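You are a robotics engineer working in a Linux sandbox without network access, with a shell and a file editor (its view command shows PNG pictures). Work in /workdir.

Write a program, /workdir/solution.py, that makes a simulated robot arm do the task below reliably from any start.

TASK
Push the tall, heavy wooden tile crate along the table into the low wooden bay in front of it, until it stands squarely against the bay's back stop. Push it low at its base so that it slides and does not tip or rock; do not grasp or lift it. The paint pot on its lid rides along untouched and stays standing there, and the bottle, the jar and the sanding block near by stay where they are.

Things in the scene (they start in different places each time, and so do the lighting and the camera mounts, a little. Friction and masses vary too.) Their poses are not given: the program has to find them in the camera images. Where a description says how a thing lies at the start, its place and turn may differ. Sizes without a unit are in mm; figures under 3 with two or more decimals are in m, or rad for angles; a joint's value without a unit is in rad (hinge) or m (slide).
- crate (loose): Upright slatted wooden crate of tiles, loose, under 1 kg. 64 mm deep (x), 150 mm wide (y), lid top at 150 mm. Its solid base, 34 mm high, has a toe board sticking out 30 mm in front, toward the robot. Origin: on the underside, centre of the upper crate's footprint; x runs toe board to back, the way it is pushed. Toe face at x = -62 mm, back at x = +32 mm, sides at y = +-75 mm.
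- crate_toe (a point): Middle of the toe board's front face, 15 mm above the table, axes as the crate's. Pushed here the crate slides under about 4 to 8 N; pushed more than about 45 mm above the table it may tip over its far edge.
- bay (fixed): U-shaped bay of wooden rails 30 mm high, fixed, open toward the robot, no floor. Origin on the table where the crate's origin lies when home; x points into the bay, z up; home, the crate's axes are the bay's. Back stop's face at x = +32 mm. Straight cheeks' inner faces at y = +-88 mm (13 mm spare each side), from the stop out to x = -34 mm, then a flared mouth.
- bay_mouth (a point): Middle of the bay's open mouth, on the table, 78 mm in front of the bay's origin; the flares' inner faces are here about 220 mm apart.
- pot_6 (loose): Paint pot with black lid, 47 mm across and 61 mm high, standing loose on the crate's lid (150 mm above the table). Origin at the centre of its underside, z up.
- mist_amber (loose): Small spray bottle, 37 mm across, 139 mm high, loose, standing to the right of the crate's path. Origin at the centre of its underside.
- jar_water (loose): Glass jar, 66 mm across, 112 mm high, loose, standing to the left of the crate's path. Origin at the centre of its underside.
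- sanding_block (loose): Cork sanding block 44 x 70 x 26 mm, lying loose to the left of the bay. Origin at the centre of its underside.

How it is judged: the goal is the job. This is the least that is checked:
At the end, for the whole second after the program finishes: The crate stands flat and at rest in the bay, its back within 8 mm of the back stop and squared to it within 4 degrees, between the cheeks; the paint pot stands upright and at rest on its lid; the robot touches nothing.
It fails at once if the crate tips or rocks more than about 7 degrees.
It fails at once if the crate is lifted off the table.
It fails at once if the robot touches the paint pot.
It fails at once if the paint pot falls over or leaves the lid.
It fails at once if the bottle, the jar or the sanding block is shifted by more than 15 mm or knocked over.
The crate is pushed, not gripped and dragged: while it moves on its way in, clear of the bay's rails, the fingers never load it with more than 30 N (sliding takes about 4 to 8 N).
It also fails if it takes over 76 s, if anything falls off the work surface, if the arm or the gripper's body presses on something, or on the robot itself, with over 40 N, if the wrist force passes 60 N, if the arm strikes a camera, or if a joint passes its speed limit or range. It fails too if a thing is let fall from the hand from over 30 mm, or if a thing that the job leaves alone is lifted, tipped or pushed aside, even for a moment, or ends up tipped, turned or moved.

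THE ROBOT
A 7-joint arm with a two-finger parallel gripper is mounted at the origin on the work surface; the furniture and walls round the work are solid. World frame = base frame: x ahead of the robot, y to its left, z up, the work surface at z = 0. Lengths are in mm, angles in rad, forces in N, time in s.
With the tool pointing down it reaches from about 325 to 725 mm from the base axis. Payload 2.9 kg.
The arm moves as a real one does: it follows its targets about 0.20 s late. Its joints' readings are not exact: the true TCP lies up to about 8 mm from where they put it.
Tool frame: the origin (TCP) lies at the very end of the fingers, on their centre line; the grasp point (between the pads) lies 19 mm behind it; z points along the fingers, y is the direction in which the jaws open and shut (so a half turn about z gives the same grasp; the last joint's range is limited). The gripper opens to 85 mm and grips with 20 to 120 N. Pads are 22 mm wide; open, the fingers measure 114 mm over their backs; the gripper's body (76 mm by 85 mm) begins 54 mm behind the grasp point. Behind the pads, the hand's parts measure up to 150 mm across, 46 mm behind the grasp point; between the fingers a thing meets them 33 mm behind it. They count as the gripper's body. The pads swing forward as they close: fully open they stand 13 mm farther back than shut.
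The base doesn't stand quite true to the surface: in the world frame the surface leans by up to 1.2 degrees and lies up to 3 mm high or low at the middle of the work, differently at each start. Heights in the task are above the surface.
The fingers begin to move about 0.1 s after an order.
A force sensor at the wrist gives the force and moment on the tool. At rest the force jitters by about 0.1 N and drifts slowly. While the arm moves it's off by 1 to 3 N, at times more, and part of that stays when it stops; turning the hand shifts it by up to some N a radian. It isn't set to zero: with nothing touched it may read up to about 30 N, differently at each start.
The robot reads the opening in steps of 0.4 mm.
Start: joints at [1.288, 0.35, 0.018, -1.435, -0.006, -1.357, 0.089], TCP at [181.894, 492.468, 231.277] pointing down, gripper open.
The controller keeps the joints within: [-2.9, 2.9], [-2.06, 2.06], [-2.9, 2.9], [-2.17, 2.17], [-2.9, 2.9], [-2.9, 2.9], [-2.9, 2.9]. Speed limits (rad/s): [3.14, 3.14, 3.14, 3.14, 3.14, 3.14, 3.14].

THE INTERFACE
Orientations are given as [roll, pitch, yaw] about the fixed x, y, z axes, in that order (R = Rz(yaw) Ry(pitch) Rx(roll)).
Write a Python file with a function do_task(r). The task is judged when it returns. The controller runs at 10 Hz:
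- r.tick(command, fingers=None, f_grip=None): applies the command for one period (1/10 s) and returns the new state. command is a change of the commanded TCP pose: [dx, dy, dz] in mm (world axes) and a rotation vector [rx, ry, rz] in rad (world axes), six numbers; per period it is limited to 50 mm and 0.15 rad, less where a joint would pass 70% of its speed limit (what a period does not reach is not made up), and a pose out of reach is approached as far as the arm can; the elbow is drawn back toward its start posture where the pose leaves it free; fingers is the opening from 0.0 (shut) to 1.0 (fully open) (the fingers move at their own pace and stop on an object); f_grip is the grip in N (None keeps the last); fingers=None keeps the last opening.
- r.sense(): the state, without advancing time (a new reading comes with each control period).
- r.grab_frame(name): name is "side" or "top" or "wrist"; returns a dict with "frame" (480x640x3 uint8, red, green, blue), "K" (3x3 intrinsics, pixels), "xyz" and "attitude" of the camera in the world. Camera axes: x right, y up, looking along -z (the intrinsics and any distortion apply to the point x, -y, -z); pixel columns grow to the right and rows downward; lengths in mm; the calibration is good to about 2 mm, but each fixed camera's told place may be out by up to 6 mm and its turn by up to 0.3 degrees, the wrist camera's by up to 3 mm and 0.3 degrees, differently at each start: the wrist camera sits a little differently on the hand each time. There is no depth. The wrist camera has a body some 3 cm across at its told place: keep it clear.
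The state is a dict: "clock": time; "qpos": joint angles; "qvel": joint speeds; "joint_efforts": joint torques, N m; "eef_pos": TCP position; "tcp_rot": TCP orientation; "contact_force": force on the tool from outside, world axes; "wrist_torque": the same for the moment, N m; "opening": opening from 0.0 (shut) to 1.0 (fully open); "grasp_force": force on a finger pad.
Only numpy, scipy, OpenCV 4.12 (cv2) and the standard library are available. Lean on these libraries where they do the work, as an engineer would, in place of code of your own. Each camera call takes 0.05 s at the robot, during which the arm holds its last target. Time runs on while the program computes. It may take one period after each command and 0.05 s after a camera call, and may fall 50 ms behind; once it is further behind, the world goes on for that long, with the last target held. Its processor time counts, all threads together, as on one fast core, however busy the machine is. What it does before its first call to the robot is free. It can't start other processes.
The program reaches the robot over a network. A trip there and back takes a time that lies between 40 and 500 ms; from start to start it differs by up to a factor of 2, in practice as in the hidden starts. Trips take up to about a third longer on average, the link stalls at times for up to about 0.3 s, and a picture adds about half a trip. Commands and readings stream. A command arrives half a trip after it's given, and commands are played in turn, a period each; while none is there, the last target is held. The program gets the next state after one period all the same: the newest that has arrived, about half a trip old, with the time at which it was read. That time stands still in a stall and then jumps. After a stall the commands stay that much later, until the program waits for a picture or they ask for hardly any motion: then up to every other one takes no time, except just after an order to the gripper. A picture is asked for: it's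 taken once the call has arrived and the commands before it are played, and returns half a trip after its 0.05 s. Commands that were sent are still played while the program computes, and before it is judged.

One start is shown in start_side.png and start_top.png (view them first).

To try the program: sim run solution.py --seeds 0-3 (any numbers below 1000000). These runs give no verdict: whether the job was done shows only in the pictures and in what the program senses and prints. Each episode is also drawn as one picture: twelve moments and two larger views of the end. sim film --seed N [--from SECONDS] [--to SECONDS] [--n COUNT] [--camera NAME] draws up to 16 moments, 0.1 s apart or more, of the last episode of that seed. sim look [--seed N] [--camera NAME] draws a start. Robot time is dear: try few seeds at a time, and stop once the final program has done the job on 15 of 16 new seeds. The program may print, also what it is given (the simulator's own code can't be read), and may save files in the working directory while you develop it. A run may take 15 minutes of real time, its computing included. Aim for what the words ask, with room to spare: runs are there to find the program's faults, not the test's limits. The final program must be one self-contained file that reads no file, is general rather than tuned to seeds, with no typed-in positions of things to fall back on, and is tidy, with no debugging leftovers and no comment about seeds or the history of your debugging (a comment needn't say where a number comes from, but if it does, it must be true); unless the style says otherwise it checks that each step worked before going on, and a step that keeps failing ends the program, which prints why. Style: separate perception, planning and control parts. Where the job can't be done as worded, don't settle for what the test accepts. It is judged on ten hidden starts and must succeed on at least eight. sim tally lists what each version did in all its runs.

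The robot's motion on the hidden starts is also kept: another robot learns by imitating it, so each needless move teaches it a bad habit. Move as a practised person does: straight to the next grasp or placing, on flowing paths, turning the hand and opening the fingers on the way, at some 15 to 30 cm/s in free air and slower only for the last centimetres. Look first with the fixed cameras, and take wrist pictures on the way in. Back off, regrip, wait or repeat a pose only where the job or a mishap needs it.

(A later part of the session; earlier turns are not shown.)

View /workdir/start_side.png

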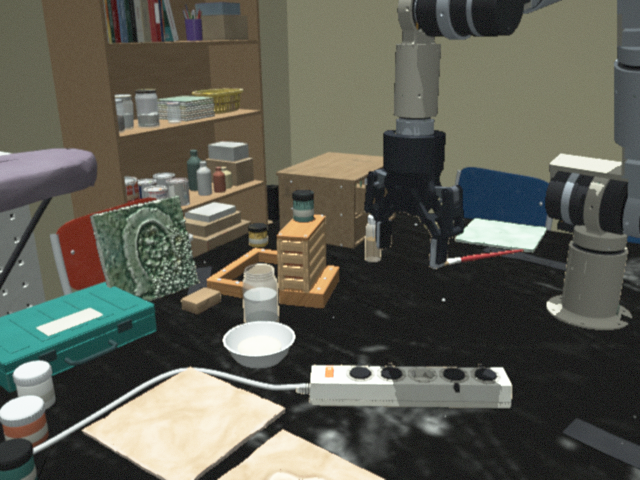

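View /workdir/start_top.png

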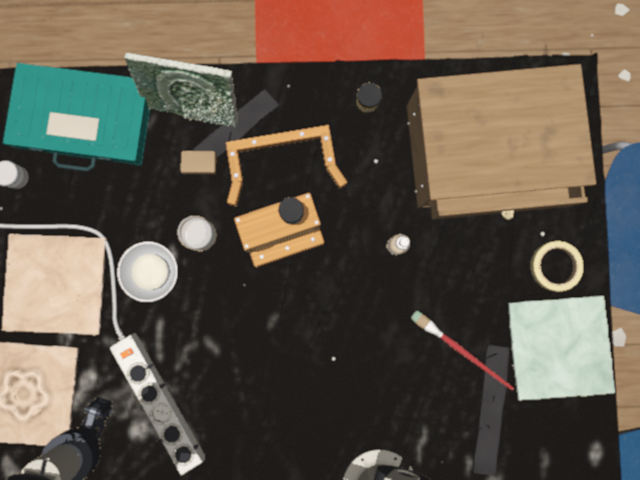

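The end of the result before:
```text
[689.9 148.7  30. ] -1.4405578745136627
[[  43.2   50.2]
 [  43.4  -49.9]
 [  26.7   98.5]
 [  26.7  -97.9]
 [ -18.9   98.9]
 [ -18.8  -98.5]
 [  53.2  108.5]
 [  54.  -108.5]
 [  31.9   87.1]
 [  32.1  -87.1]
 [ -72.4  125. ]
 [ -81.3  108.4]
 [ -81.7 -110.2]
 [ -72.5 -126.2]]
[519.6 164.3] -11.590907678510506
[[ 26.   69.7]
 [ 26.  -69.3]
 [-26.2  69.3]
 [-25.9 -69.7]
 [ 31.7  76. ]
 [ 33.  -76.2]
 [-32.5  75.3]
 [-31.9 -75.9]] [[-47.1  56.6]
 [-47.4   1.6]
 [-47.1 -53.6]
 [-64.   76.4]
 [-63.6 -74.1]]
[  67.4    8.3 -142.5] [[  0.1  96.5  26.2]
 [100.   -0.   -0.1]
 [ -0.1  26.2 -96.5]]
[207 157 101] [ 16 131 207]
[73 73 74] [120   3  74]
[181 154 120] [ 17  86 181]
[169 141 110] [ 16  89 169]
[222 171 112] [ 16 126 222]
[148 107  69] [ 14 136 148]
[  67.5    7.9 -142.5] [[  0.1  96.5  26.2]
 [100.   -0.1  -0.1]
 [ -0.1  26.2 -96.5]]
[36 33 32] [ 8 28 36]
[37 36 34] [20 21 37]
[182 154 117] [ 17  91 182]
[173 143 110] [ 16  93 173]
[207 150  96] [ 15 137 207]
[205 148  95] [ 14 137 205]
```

```bash
cd /workdir; cat > probe2.py <<'E'
import numpy as np, pickle
from scipy.spatial.transform import Rotation as Rot
np.set_printoptions(precision=3,suppress=True,linewidth=150)
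def ori(yaw,t): return Rot.from_euler('xyz',[np.pi,-np.radians(t),np.radians(yaw)])
def do_task(r):
    s=r.sense(); log=[];pics=[]
    p=s['eef_pos'].copy();R=Rot.from_euler('xyz',s['tcp_rot'])
    def go(p1,R1,n,f=None):
        nonlocal p,R
        rv=(R1*R.inv()).as_rotvec();d=np.array(p1)-p
        u=np.linspace(0,1,n+1);u=np.diff(u*u*(3-2*u))
        for k in u: log.append(r.tick(np.r_[d*k,rv*k],f))
        for k in range(6): log.append(r.tick(np.zeros(6)))
        p=np.array(p1,float);R=R1
        pic={n:r.grab_frame(n) for n in ['wrist','top','side']};s=r.sense();pic['s']=s;pics.append(pic)
        print(p,s['eef_pos'],s['tcp_rot'],s['qpos'],s['contact_force'])
    go([390,200,220],ori(0,10),25)
    go([400,180,150],ori(-11,25),12,0.7)
    go([400,185,60],ori(-11,25),12,0.4)
    go([400,185,40],ori(-11,35),12,1.0)
    pickle.dump((log,pics),open('/workdir/d/k.pkl','wb'))
E
sim run probe2.py --seeds 2
```

```text
seed 2: ran (12.75 s)
  peaks (forces smoothed over 0.04 s; joint_speed as a share of its limit): {'wrist_N': 0.78, 'joint_speed': 0.26}
  printed:
    [390. 200. 220.] [390.768 201.771 222.771] [ 3.14  -0.18   0.001] [ 0.923  0.104 -0.285 -1.806 -0.089 -1.094  0.676] [ -0.909  -4.284 -15.277]
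    [400. 180. 150.] [400.552 182.085 152.757] [ 3.14  -0.442 -0.19 ] [ 1.077  0.099 -0.321 -2.141 -0.513 -0.708  1.313] [ -1.17   -4.286 -15.217]
    [400. 185.  60.] [400.724 186.716  62.761] [ 3.14  -0.442 -0.191] [ 1.375  0.441 -0.679 -2.168 -0.248 -0.376  1.191] [ -0.963  -4.191 -15.106]
    [400. 185.  40.] [400.69  186.765  42.743] [ 3.139 -0.616 -0.19 ] [ 1.683  0.801 -0.973 -2.17   0.415 -0.185  0.769] [ -0.985  -4.367 -15.373]
seed 2 drawn, picture: /workdir/pics/film_3_2.png
1 run
```

View /workdir/pics/film_3_2.png

```bash
cd /workdir; python3 -c "
import cv2,numpy as np,pickle,glob
log,P=pickle.load(open('d/k.pkl','rb'))
cv2.imwrite('m.png',np.vstack([np.hstack([p[n]['frame'] for n in ['wrist','top','side']]) for p in P])[...,::-1])"
cat > kin.py <<'E'
import numpy as np,pickle
from scipy.spatial.transform import Rotation as Rot
from scipy.optimize import least_squares
np.set_printoptions(precision=3,suppress=True,linewidth=150)
log,P=pickle.load(open('d/k.pkl','rb'))
def fk(q,L,sg=(1,1,1,-1,1,-1,1)):
    R=np.eye(3);p=np.array([0,0,L[0]],float)
    for i,ax in enumerate('zyzyzyz'):
        R=R@Rot.from_euler(ax,q[i]*sg[i]).as_matrix()
        if i in(1,3,5): p=p+R[:,2]*L[(i+1)//2]
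    return p,R
if __name__=='__main__':
  f=lambda L:np.concatenate([fk(s['qpos'],L)[0]-s['eef_pos'] for s in log])
  o=least_squares(f,[340,400,400,400]);print(o.x,np.abs(o.fun).max())
  for s in log[::12]: print(Rot.from_matrix(fk(s['qpos'],o.x)[1].T@Rot.from_euler('xyz',s['tcp_rot']).as_matrix()).as_rotvec())
  for s in log: print(round(s['clock'],2),s['eef_pos'],s['contact_force'],round(s['opening'],2))
E
python3 kin.py
```

View /workdir/m.png

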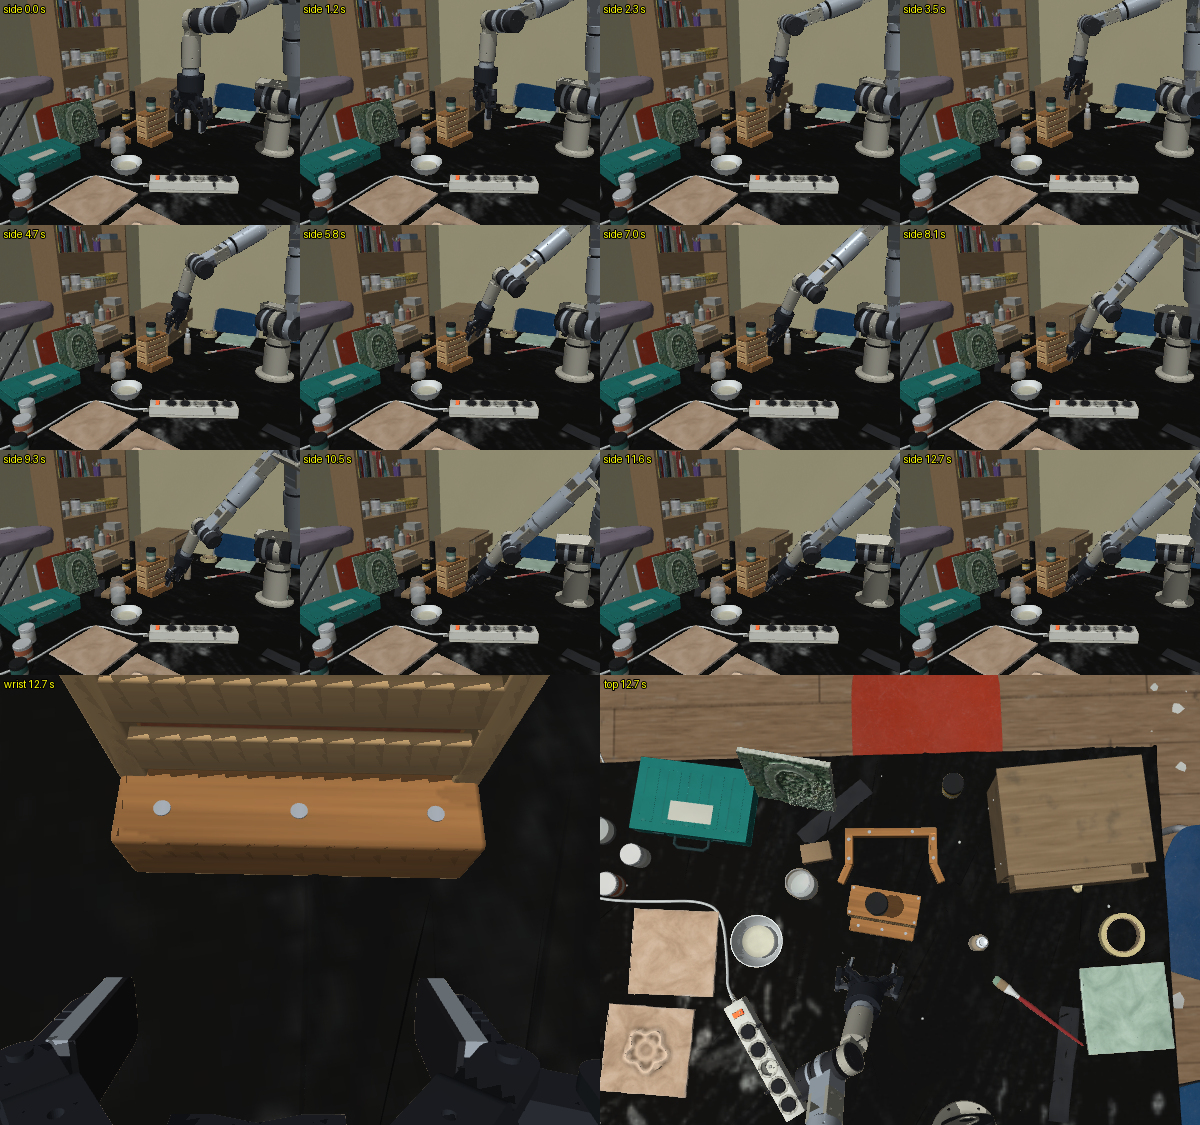

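```text
[391.118 332.986 371.358 381.269] 55.4967829502976
[-0.     0.     3.142]
[-0.    -0.     3.142]
[-0.     0.     3.142]
[-0.    -0.     3.142]
[-0.    -0.     3.142]
[-0.     0.     3.142]
[ 0.    -0.     3.142]
[0.    0.    3.142]
0.04 [181.188 490.752 228.545] [ -0.432  -3.89  -15.266] 1.0
0.13 [181.203 490.75  228.581] [ -0.378  -3.933 -15.412] 1.0
0.23 [181.189 490.736 228.915] [ -0.469  -3.857 -15.402] 1.0
0.33 [182.148 490.156 230.489] [ -0.792  -3.962 -15.376] 1.0
0.44 [184.379 487.191 231.312] [ -0.388  -4.316 -15.954] 1.0
0.54 [187.215 481.784 231.163] [  0.076  -3.62  -15.181] 1.0
0.63 [193.417 474.157 230.989] [ -1.648  -2.914 -15.336] 1.0
0.73 [202.009 463.704 230.762] [ -0.369  -4.358 -15.341] 1.0
0.83 [211.119 451.846 230.427] [ -0.275  -4.364 -14.931] 1.0
0.94 [221.557 437.556 229.978] [ -1.32   -4.009 -14.678] 1.0
1.03 [230.68  424.536 229.509] [ -0.386  -3.899 -14.806] 1.0
1.14 [242.429 407.977 229.041] [ -1.018  -4.872 -13.982] 1.0
1.23 [252.912 392.553 228.647] [ -1.241  -5.068 -14.999] 1.0
1.33 [264.832 375.502 228.183] [ -0.364  -5.3   -17.074] 1.0
1.43 [277.121 358.42  227.714] [ -0.139  -4.498 -16.984] 1.0
1.53 [289.537 341.172 227.23 ] [ -0.096  -3.461 -17.377] 1.0
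1.63 [301.863 323.987 226.722] [ -0.035  -4.412 -16.109] 1.0
1.74 [314.964 305.696 226.177] [ -1.13   -4.962 -15.535] 1.0
1.83 [325.692 290.689 225.726] [  0.335  -4.226 -15.895] 1.0
1.94 [338.163 273.931 225.22 ] [ -2.42   -4.251 -15.682] 1.0
2.03 [347.902 260.919 224.734] [ -0.98   -3.754 -15.397] 1.0
2.13 [357.533 247.87  224.222] [ -0.776  -3.663 -15.728] 1.0
2.23 [366.253 235.872 223.787] [ -1.16   -3.704 -15.783] 1.0
2.34 [374.485 224.449 223.417] [ -0.717  -4.191 -15.256] 1.0
2.43 [380.402 216.089 223.246] [ -1.486  -4.231 -15.046] 1.0
2.53 [385.749 208.324 223.113] [ -0.907  -4.369 -14.886] 1.0
2.63 [389.48  202.408 222.958] [ -0.815  -5.308 -15.113] 1.0
2.73 [390.96  200.171 222.735] [ -0.266  -4.513 -15.8  ] 1.0
2.83 [391.077 200.491 222.745] [ -1.063  -4.025 -15.439] 1.0
2.94 [390.93  201.066 222.746] [ -1.002  -4.153 -15.508] 1.0
3.03 [390.811 201.418 222.75 ] [ -0.913  -4.322 -15.268] 1.0
3.88 [390.765 201.764 222.767] [ -0.851  -4.284 -15.317] 1.0
3.98 [390.732 201.742 222.73 ] [ -0.611  -4.121 -15.17 ] 1.0
4.08 [390.788 201.452 222.231] [ -0.549  -4.648 -15.203] 0.9
4.18 [391.155 200.889 220.414] [ -1.932  -3.893 -14.868] 0.74
4.28 [392.029 199.224 217.331] [ -0.56   -4.043 -14.787] 0.7
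4.38 [392.964 197.307 212.246] [ -1.918  -4.283 -15.082] 0.7
4.47 [394.004 195.204 205.685] [ -1.939  -3.425 -14.422] 0.7
4.58 [395.263 192.615 197.368] [ -1.19   -4.237 -15.179] 0.7
4.68 [396.335 190.574 189.071] [ -1.292  -4.605 -14.234] 0.7
4.78 [397.072 189.46  181.367] [ -0.042  -4.1   -15.725] 0.7
4.88 [397.761 188.342 173.497] [ -0.421  -4.722 -14.954] 0.7
4.98 [398.356 187.648 167.658] [ -1.284  -4.707 -16.822] 0.7
5.08 [398.46  187.466 162.56 ] [ -0.888  -4.236 -16.1  ] 0.7
5.17 [398.748 186.729 158.492] [ -1.183  -4.58  -15.924] 0.7
5.28 [399.171 185.967 156.174] [ -0.906  -4.104 -15.205] 0.7
5.38 [399.75  184.538 154.698] [ -1.295  -3.757 -15.567] 0.7
5.48 [400.226 183.321 153.773] [ -1.289  -3.881 -15.453] 0.7
5.58 [400.415 182.756 153.322] [ -1.326  -4.002 -15.203] 0.7
6.42 [400.552 182.1   152.761] [ -1.03   -4.266 -15.214] 0.7
6.53 [400.631 181.939 152.759] [ -1.121  -4.342 -15.267] 0.7
6.62 [400.987 181.697 152.229] [ -1.288  -4.465 -15.065] 0.59
6.72 [401.239 180.87  150.007] [ -0.3    -4.04  -15.746] 0.43
6.82 [401.242 181.186 145.409] [  0.163  -3.876 -14.605] 0.4
6.92 [401.352 181.846 137.985] [ -0.758  -4.362 -14.011] 0.4
7.02 [401.891 182.401 130.305] [ -0.388  -4.099 -15.174] 0.4
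7.12 [401.584 183.135 120.41 ] [  0.123  -3.909 -14.811] 0.4
7.22 [401.224 183.899 109.596] [ -0.825  -4.008 -15.284] 0.4
7.33 [400.904 184.67   97.793] [ -1.873  -4.278 -15.426] 0.4
7.42 [400.777 185.288  88.432] [ -0.878  -4.86  -15.491] 0.4
7.52 [400.789 185.801  79.408] [ -0.354  -3.922 -15.668] 0.4
7.62 [400.893 186.173  72.137] [ -0.758  -4.725 -14.864] 0.4
7.72 [400.911 186.4    67.106] [ -1.077  -4.356 -16.032] 0.4
7.82 [400.905 186.511  64.495] [ -1.335  -4.2   -15.209] 0.4
7.92 [400.893 186.611  63.427] [ -1.189  -4.278 -15.27 ] 0.4
8.03 [400.875 186.687  63.086] [ -1.021  -4.308 -15.13 ] 0.4
8.12 [400.832 186.706  62.944] [ -1.018  -4.122 -15.109] 0.4
8.96 [400.725 186.725  62.758] [ -1.085  -4.178 -15.179] 0.4
9.06 [400.716 186.722  62.751] [ -1.011  -4.273 -15.165] 0.4
9.16 [400.809 186.683  62.687] [ -0.908  -4.413 -15.324] 0.5
9.27 [400.992 186.324  62.07 ] [ -0.929  -4.308 -15.4  ] 0.68
9.37 [401.411 185.269  60.786] [ -0.934  -3.881 -15.094] 0.85
9.46 [401.975 183.825  59.076] [ -0.589  -4.157 -14.805] 0.99
9.56 [401.481 183.587  56.607] [ -0.57   -4.475 -15.273] 1.0
9.67 [401.212 183.685  53.909] [ -0.709  -3.946 -15.117] 1.0
9.76 [401.113 183.789  51.648] [ -1.29   -4.676 -15.643] 1.0
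9.86 [401.111 183.91   49.313] [ -0.903  -4.236 -15.635] 1.0
9.96 [401.177 184.03   47.183] [ -1.093  -4.779 -15.182] 1.0
10.06 [401.263 184.12   45.334] [ -0.95   -4.306 -14.596] 1.0
10.17 [401.289 184.349  43.759] [ -0.972  -4.419 -15.192] 1.0
10.26 [401.193 184.794  42.919] [ -1.098  -4.674 -15.134] 1.0
10.37 [401.025 185.532  42.586] [ -1.155  -4.343 -15.259] 1.0
10.47 [400.948 186.014  42.632] [ -1.186  -4.255 -15.364] 1.0
10.57 [400.869 186.313  42.698] [ -1.05   -4.23  -15.498] 1.0
10.66 [400.791 186.514  42.727] [ -0.902  -4.12  -15.537] 1.0
```

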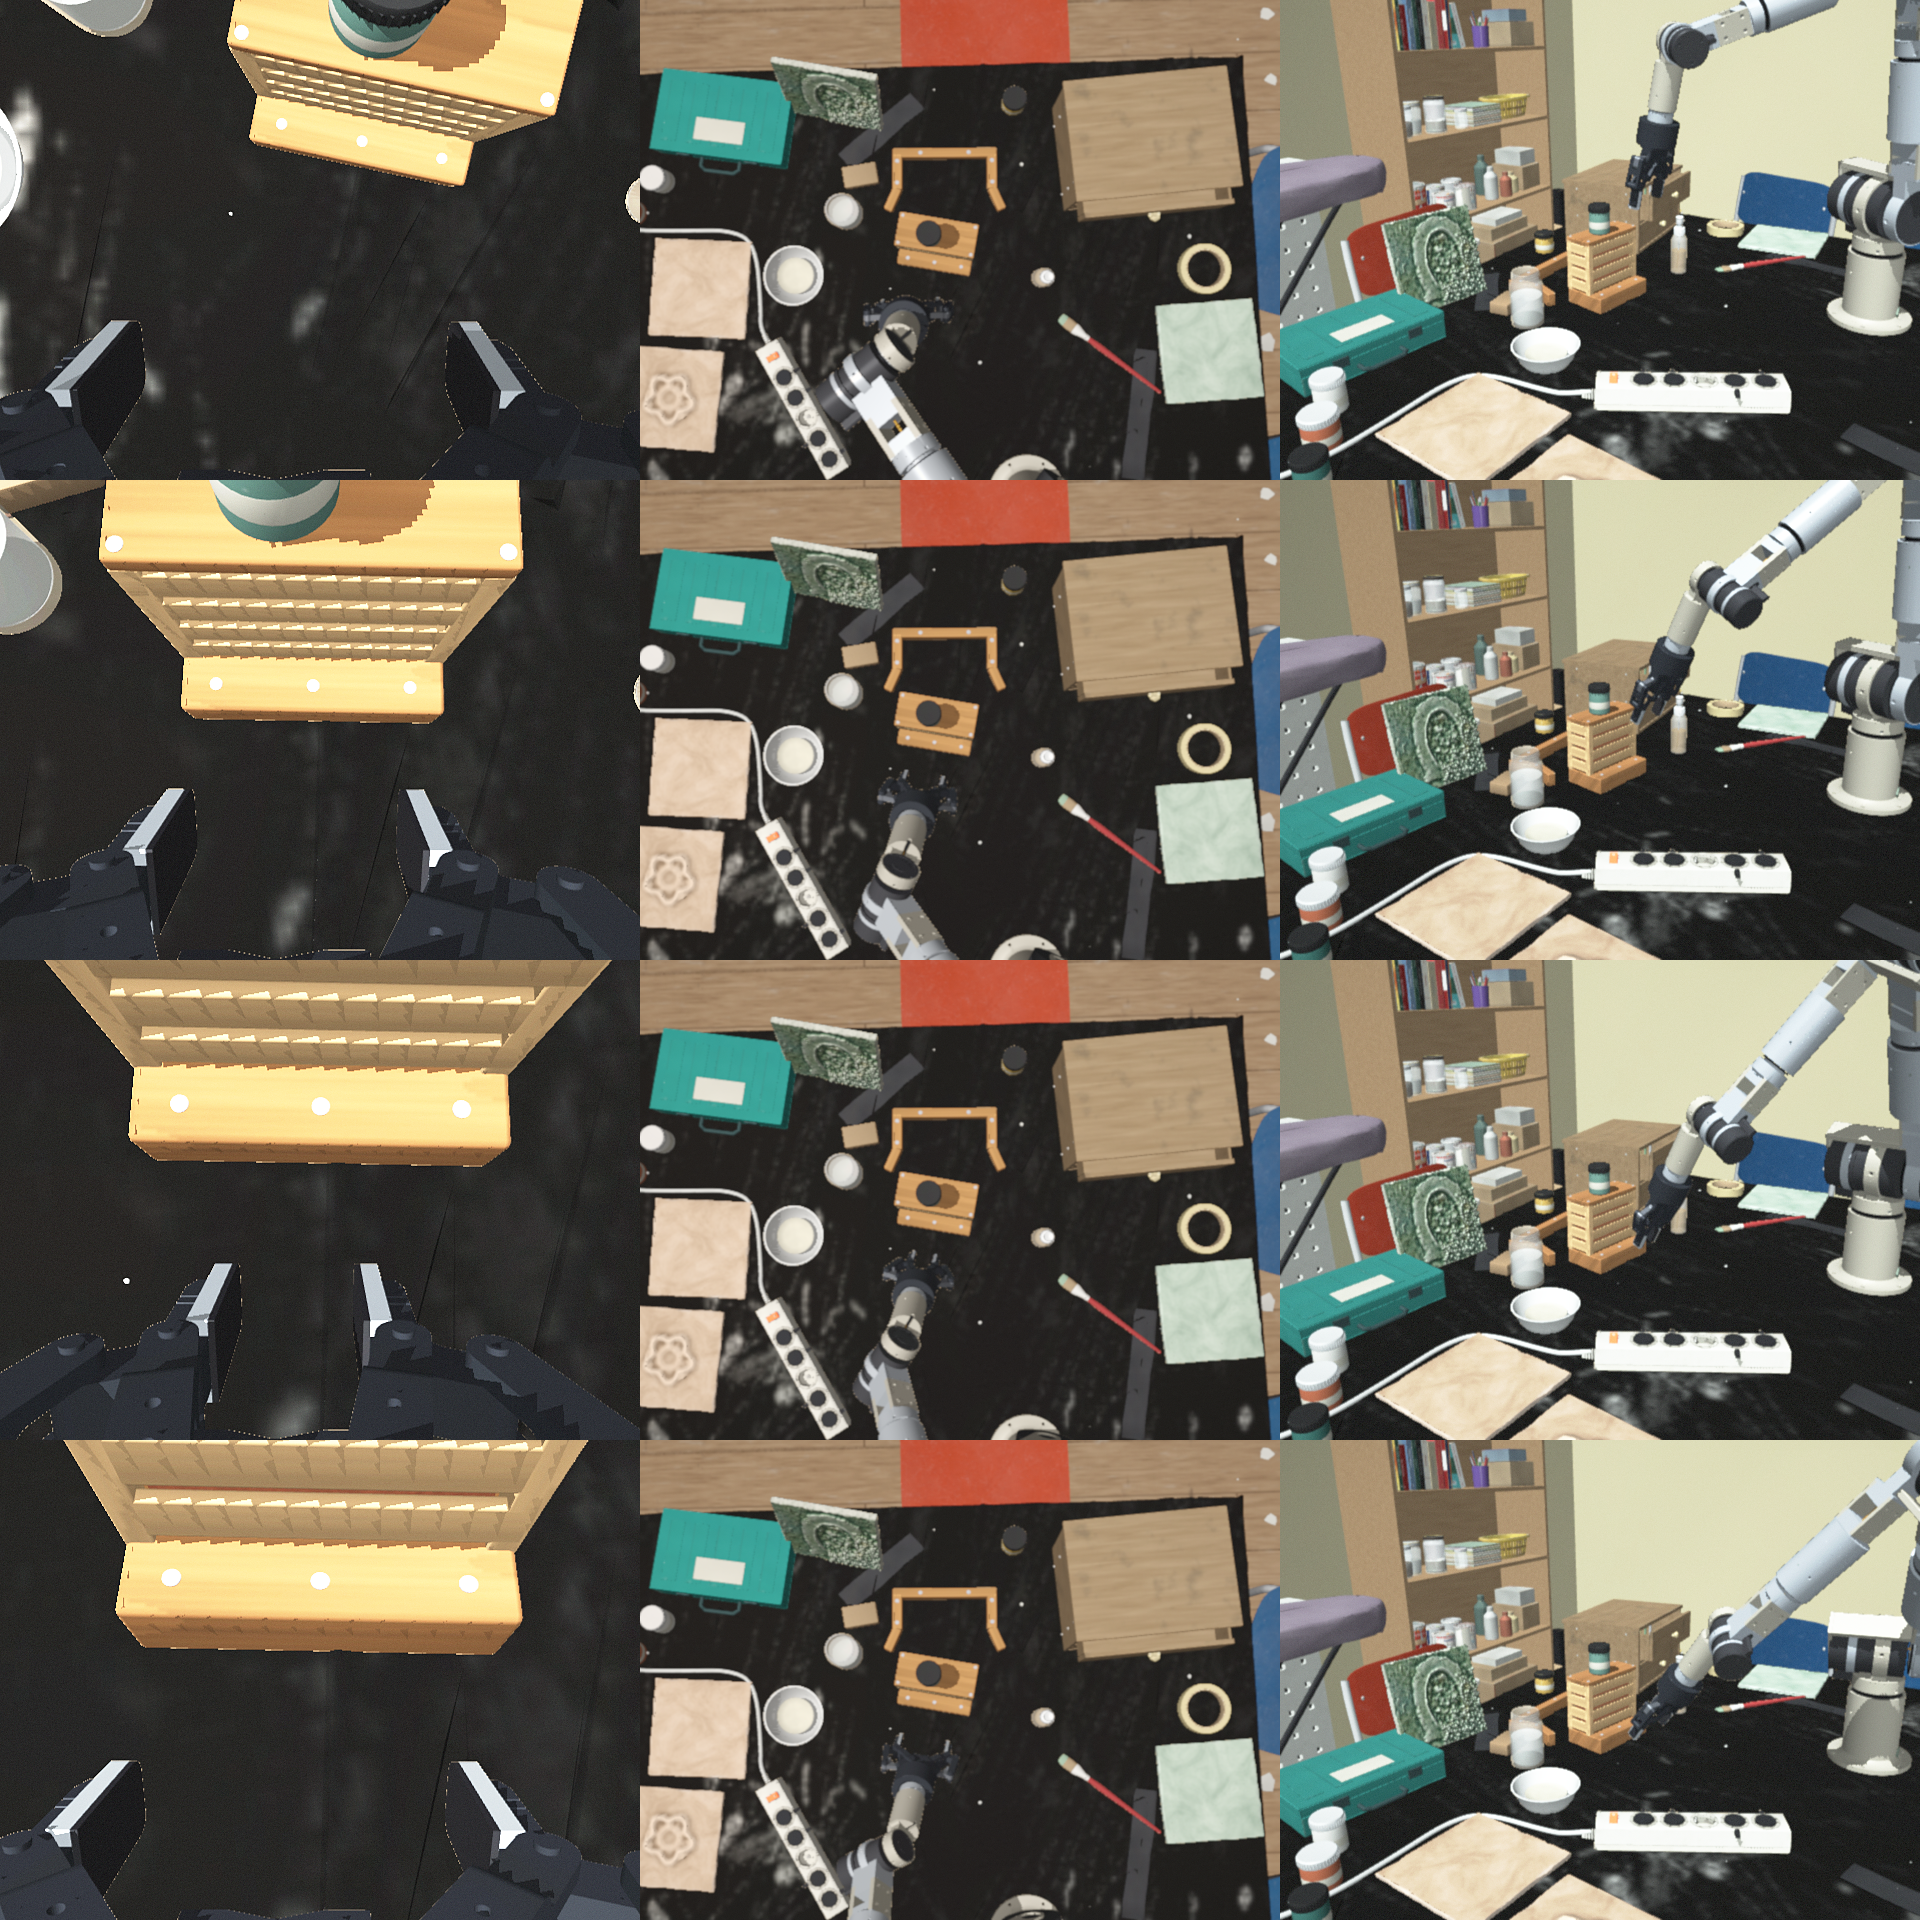

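```bash
cd /workdir; cat > kin.py <<'E'
import numpy as np,pickle
from scipy.spatial.transform import Rotation as Rot
from scipy.optimize import least_squares
np.set_printoptions(precision=3,suppress=True,linewidth=150)
def rz(a): c,s=np.cos(a),np.sin(a);return np.array([[c,-s,0],[s,c,0],[0,0,1]])
def ry(a): c,s=np.cos(a),np.sin(a);return np.array([[c,0,s],[0,1,0],[-s,0,c]])
def fk(q,L,pts=False):
    R=rz(q[0]);p=R@[L[4],L[5],L[0]];P=[p]
    R=R@ry(q[1])@rz(q[2]);p=p+R@[L[8],L[6],L[1]];P.append(p)
    R=R@ry(-q[3]);p=p+R@[L[9],0,0];R=R@rz(q[4]);p=p+R@[0,L[7],L[2]];P.append(p)
    R=R@ry(-q[5])@rz(q[6]);p=p+R[:,2]*L[3]
    return (p,R@rz(np.pi)) if not pts else P+[p]
if __name__=='__main__':
  log,P=pickle.load(open('d/k.pkl','rb'))
  f=lambda L:np.concatenate([fk(s['qpos'],L)[0]-s['eef_pos'] for s in log])
  o=least_squares(f,[340,400,400,400,0,0,0,0,0,0]);print(o.x,np.abs(o.fun).max());np.save('L.npy',o.x)
E
python3 kin.py; mkdir -p looks; for s in $(seq 10 41); do f=$(sim look --seed $s --camera top | awk '{print $2}'); cp $f looks/$s.png; done
python3 -c "
import cv2,numpy as np
a=[cv2.imread(f'looks/{i}.png')[100:340,170:470] for i in range(10,40)]
cv2.imwrite('m.png',np.vstack([np.hstack(a[i:i+6]) for i in range(0,30,6)]))"; sim tally
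```

View /workdir/m.png

```text
[227.82 423.87 385.34 312.78  -0.    65.6  -57.04 -52.65   0.     0.  ] 1.830713358685898e-10
version 1, probe.py: 2 runs, on seeds 1-2; peak wrist force 0 N, highest fall 0 mm, largest shift of a thing to be left alone 0 mm
version 2, probe2.py: 1 runs, on seeds 2; peak wrist force 1 N, highest fall 0 mm, largest shift of a thing to be left alone 0 mm
The program as it stands hasn't run.
```

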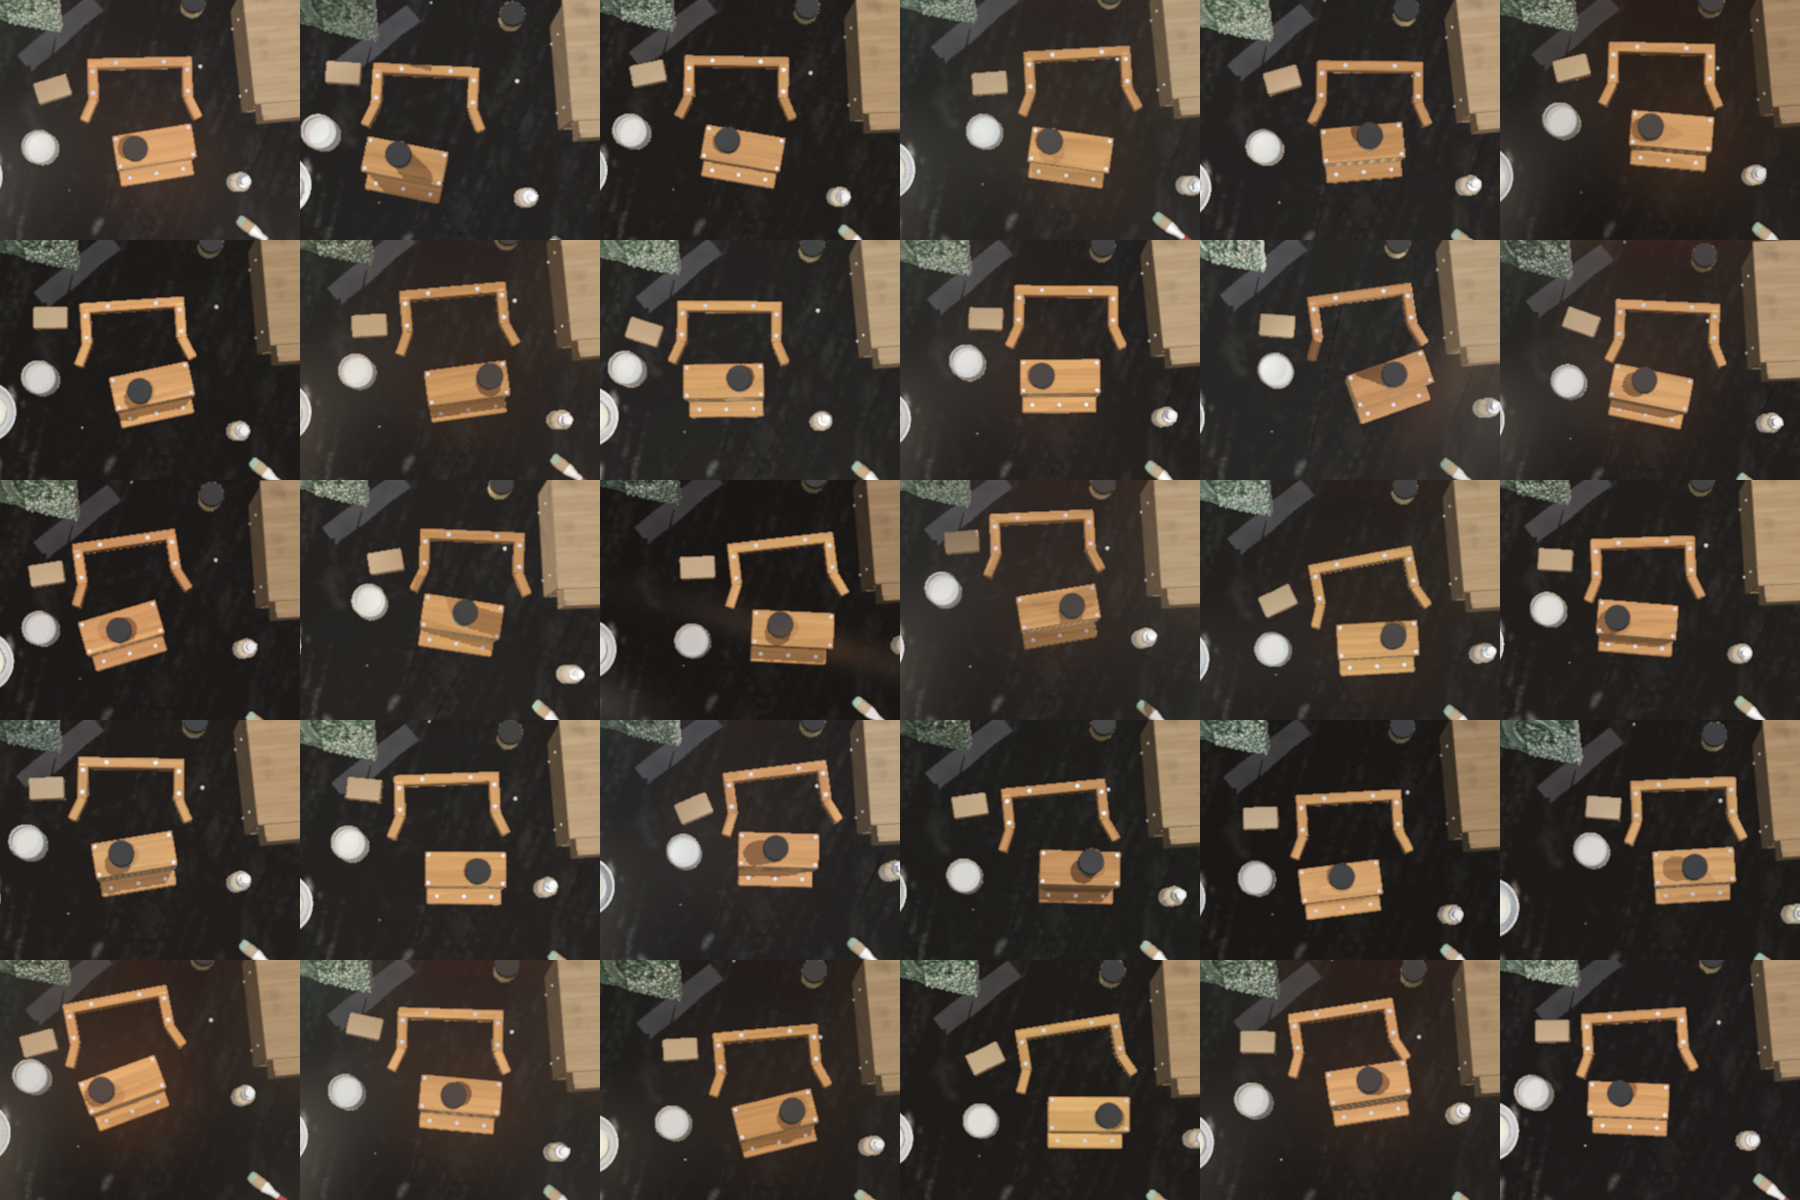

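```bash
cd /workdir; cat > det.py <<'E'
import cv2,numpy as np
from scipy import ndimage
def find_screws(frame, radius):
    rgb = frame.astype(np.float32)
    red, blue = rgb[..., 0], rgb[..., 2]
    grey = blue - 0.5 * red
    wood = (red > 60) & (blue < 0.68 * red)
    blob = cv2.GaussianBlur(grey, (0, 0), 0.5 * radius)
    size = 2 * int(round(2 * radius)) + 1
    peak = (blob == cv2.dilate(blob, np.ones((size, size), np.uint8))) & (blob > 20)
    half = size // 2
    dv, du = np.mgrid[-half:half + 1, -half:half + 1]
    dist = np.hypot(du, dv)
    ring, core = (dist > 1.4 * radius) & (dist <= 2 * radius), dist <= 1.6 * radius
    out = []
    for v, u in np.argwhere(peak[half:-half, half:-half]) + half:
        win = np.s_[v - half:v + half + 1, u - half:u + half + 1]
        around = wood[win] & ring
        if around.sum() < 0.3 * ring.sum(): continue
        floor = np.median(grey[win][around])
        rise = blob[v, u] - floor
        if rise < 20: continue
        w = np.clip(grey[win] - floor - 0.4 * rise, 0, 0.4*rise) * core
        out.append([u + (w * du).sum() / w.sum(), v + (w * dv).sum() / w.sum()])
    return np.array(out).reshape(-1, 2)
E
cat > t.py <<'E'
from det import *
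import pickle,glob
from scipy.spatial.transform import Rotation as Rot
from scipy.optimize import least_squares
np.set_printoptions(precision=2,suppress=True,linewidth=150)
a=[]
for i in range(10,40):
    im=cv2.imread(f'looks/{i}.png');s=find_screws(im[...,::-1],2.1)
    for p in s: cv2.circle(im,tuple(np.round(p).astype(int)),5,(0,255,0),1)
    a.append(im[100:340,170:470]);print(len(s),end=' ')
cv2.imwrite('m.png',np.vstack([np.hstack(a[i:i+6]) for i in range(0,30,6)]))
log,P=pickle.load(open('d/k.pkl','rb'))
def proj(f,X):
    R=Rot.from_euler('xyz',f['attitude']).as_matrix()@np.diag([1,-1,-1]);c=(X-f['xyz'])@R@f['K'].T;return c[...,:2]/c[...,2:]
G=[[(281,124),(362,141),(442,158),(241,32),(547,99)],[(216,204),(313,205),(410,207),(114,63),(508,71)],[(179,143),(321,146),(461,148)],[(171,137),(320,140),(468,143)]]
obs=[]
for p,g,rad in zip(P,G,[7,8,9,10]):
    s=find_screws(p['wrist']['frame'],rad);o=np.array([s[np.argmin(np.linalg.norm(s-x,axis=1))] for x in g]);print(len(s),o.ravel());obs.append(o)
X=[]
for k in range(5):
    o=least_squares(lambda X:np.concatenate([proj(p['wrist'],X)-ob[k] for p,ob in zip(P,obs) if len(ob)>k]),[470,170,30]);X.append(o.x);print(o.x,o.fun)
X=np.array(X);print(np.linalg.norm(X[0]-X[2]),np.linalg.norm(X[3]-X[4]),X[3:].mean(0)-X[:3].mean(0))
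E
python3 t.py
```

View /workdir/m.png

```text
22 20 18 20 28 19 18 21 21 20 18 19 18 23 15 21 19 19 19 20 20 21 16 18 21 21 20 19 18 20 12 [281.09 123.38 361.62 140.65 441.29 157.98 240.98  32.02 546.86  99.2 ]
40 [215.56 203.1  312.69 205.05 409.47 206.99 113.7   63.32 508.04  71.43]
28 [178.89 143.01 320.3  145.7  461.17 148.65]
16 [170.71 137.05 319.67 140.27 468.17 143.48]
[476.25 217.93  39.7 ] [ 1.31  1.04 -0.29 -0.95 -1.05 -0.69  0.37  0.89]
[465.17 165.96  39.59] [ 0.53  1.16 -0.53 -0.89 -0.3  -0.54  0.22  0.55]
[454.24 114.01  38.96] [-0.17  0.92 -0.7  -0.86  0.36 -0.56  0.11  0.59]
[501.75 228.   146.52] [ 0.16 -0.09 -0.12  0.1 ]
[473.35  92.97 145.64] [ 0.01  0.   -0.01  0.  ]
106.22698503347391 137.98907372744824 [ 22.33  -5.48 106.66]
```

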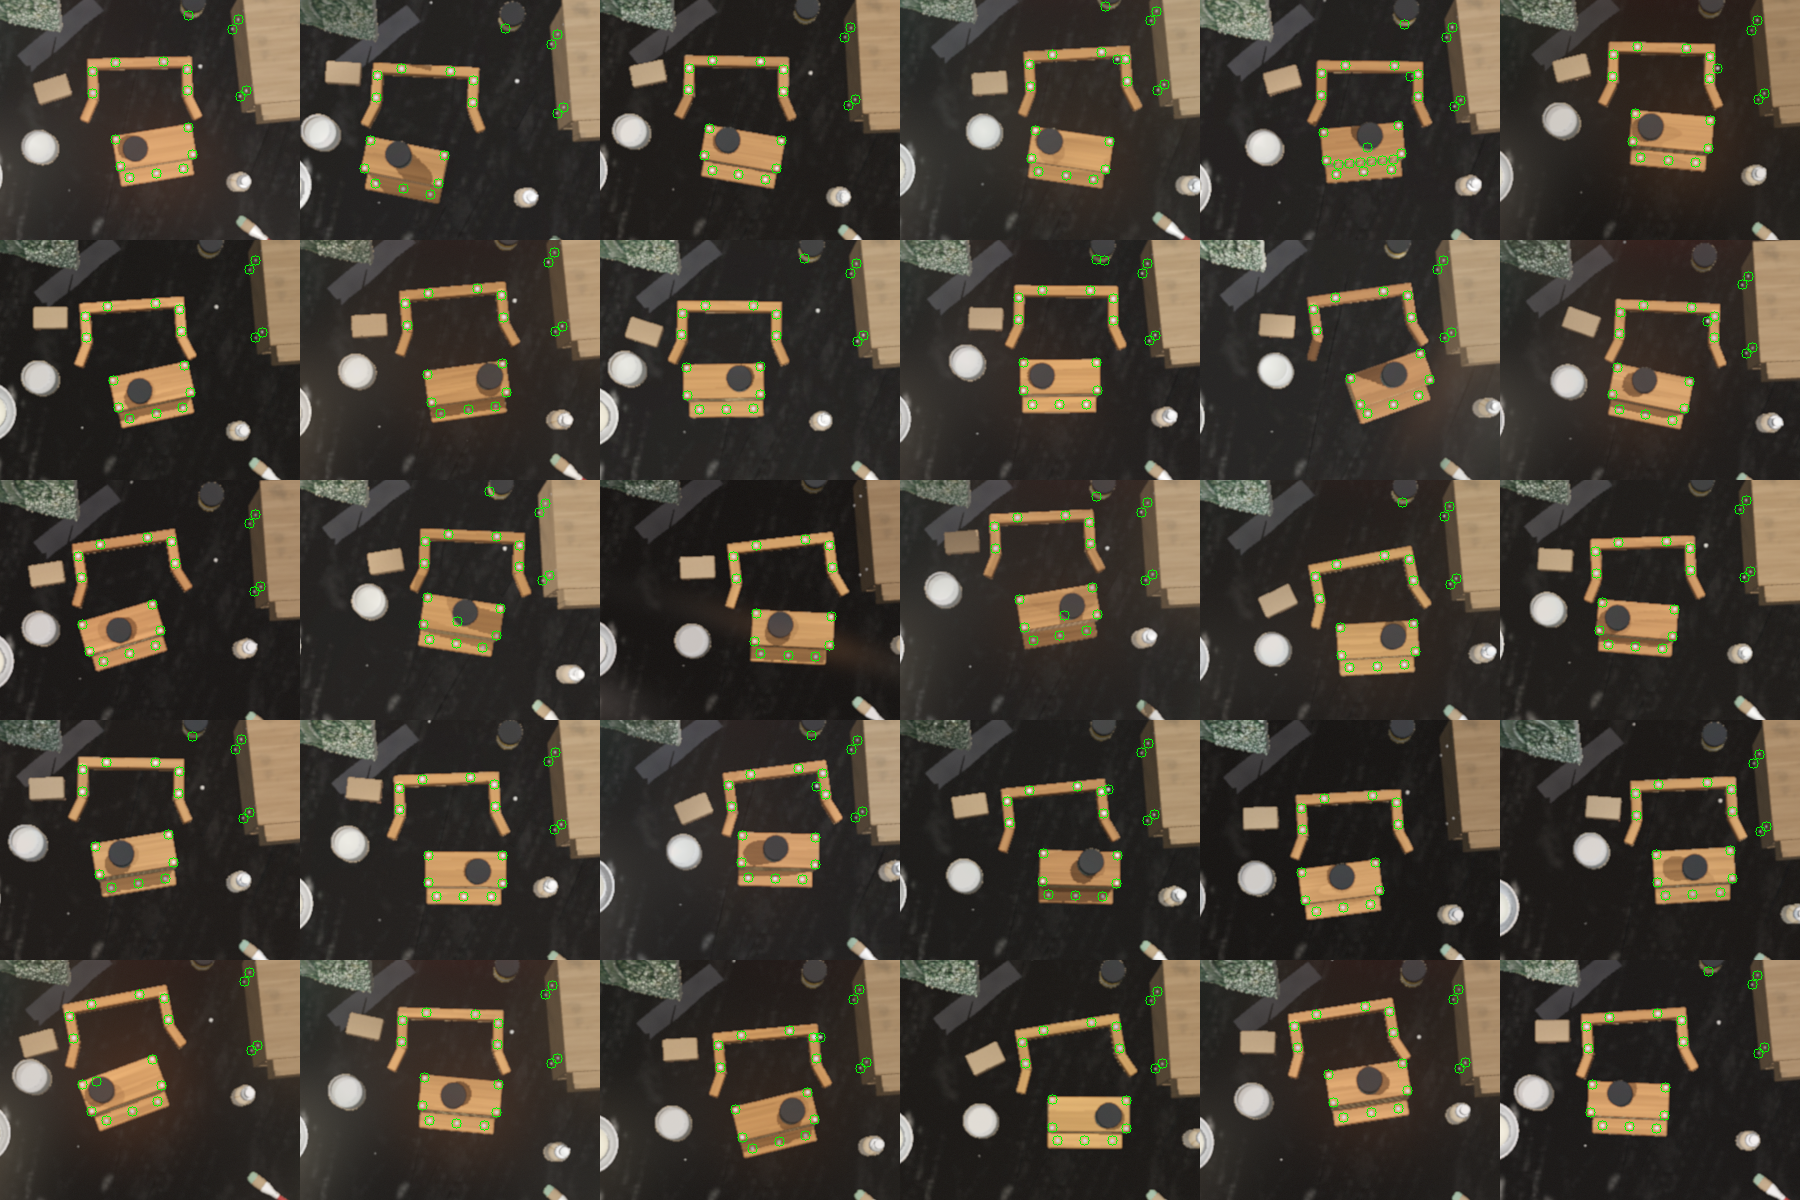

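```bash
cd /workdir; cat > ik.py <<'E'
from kin import *
from scipy.optimize import minimize
L=np.load('L.npy');q0=np.array([1.288,0.35,0.018,-1.435,-0.006,-1.357,0.089]);lim=np.array([2.9,2.06,2.9,2.17,2.9,2.9,2.9])
def ik(p,R,qi,W=np.ones(7)):
    def c(q):
        a,B=fk(q,L);return np.r_[(a-p)/300,Rot.from_matrix(B@R.T).as_rotvec()]
    o=minimize(lambda q:(W*(q-q0)**2).sum(),qi,bounds=list(zip(-lim,lim)),constraints={'type':'eq','fun':c},method='SLSQP');return o.x,np.abs(c(o.x)).max()
print(ik(np.array([390.7,201.7,222.7]),Rot.from_euler('xyz',[np.pi,-.18,0]).as_matrix(),q0))
for t in (10,):
 for p,h in [((350,45,100),25),((370,50,2),25),((385,55,2),25),((350,35,100),0),((370,35,2),0),((370,215,2),-15),((450,170,2),-11),((600,90,2),17),((650,90,2),10),((640,200,2),0)]:
    R=rz(np.radians(h))@ry(-np.radians(t))@rz(np.pi)@np.diag([1,-1,-1])
    print(t,p,h,*ik(np.array(p),R,np.array([.8,.3,-.3,-2,0,-1,-2.6])))
E
python3 ik.py
```

```text
(array([ 1.042,  0.131, -0.417, -1.786, -0.06 , -1.091,  0.656]), np.float64(1.4100588309344257e-07))
10 (350, 45, 100) 25 [ 0.723  0.121 -0.294 -2.17  -0.077 -0.804 -2.9  ] 0.2011609841510525
10 (370, 50, 2) 25 [ 0.722  0.259 -0.305 -2.17  -0.028 -0.695 -2.9  ] 0.23632019588157405
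10 (385, 55, 2) 25 [ 0.649  0.255 -0.233 -2.17  -0.054 -0.684 -2.9  ] 0.2195084411906644
10 (350, 35, 100) 0 [ 0.943  0.125 -0.679 -2.17   0.047 -0.705 -2.9  ] 0.002085960320346203
10 (370, 35, 2) 0 [ 1.008  0.362 -0.726 -2.17   0.127 -0.562 -2.9  ] 0.16940039621993114
10 (370, 215, 2) -15 [ 0.69   0.379  0.048 -2.17  -0.334 -0.522 -1.862] 1.146455265186636e-08
10 (450, 170, 2) -11 [ 0.326  0.424  0.234 -2.083 -0.413 -0.55  -2.072] 2.7193225567619568e-08
10 (600, 90, 2) 17 [-0.182  0.615  0.537 -1.77  -0.463 -0.697 -2.855] 1.1945977954989454e-09
10 (650, 90, 2) 10 [-0.131  0.706  0.496 -1.592 -0.47  -0.78  -2.768] 7.476444352505496e-11
10 (640, 200, 2) 0 [ 0.127  0.739  0.413 -1.516 -0.478 -0.822 -2.413] 8.276250203683352e-11
```

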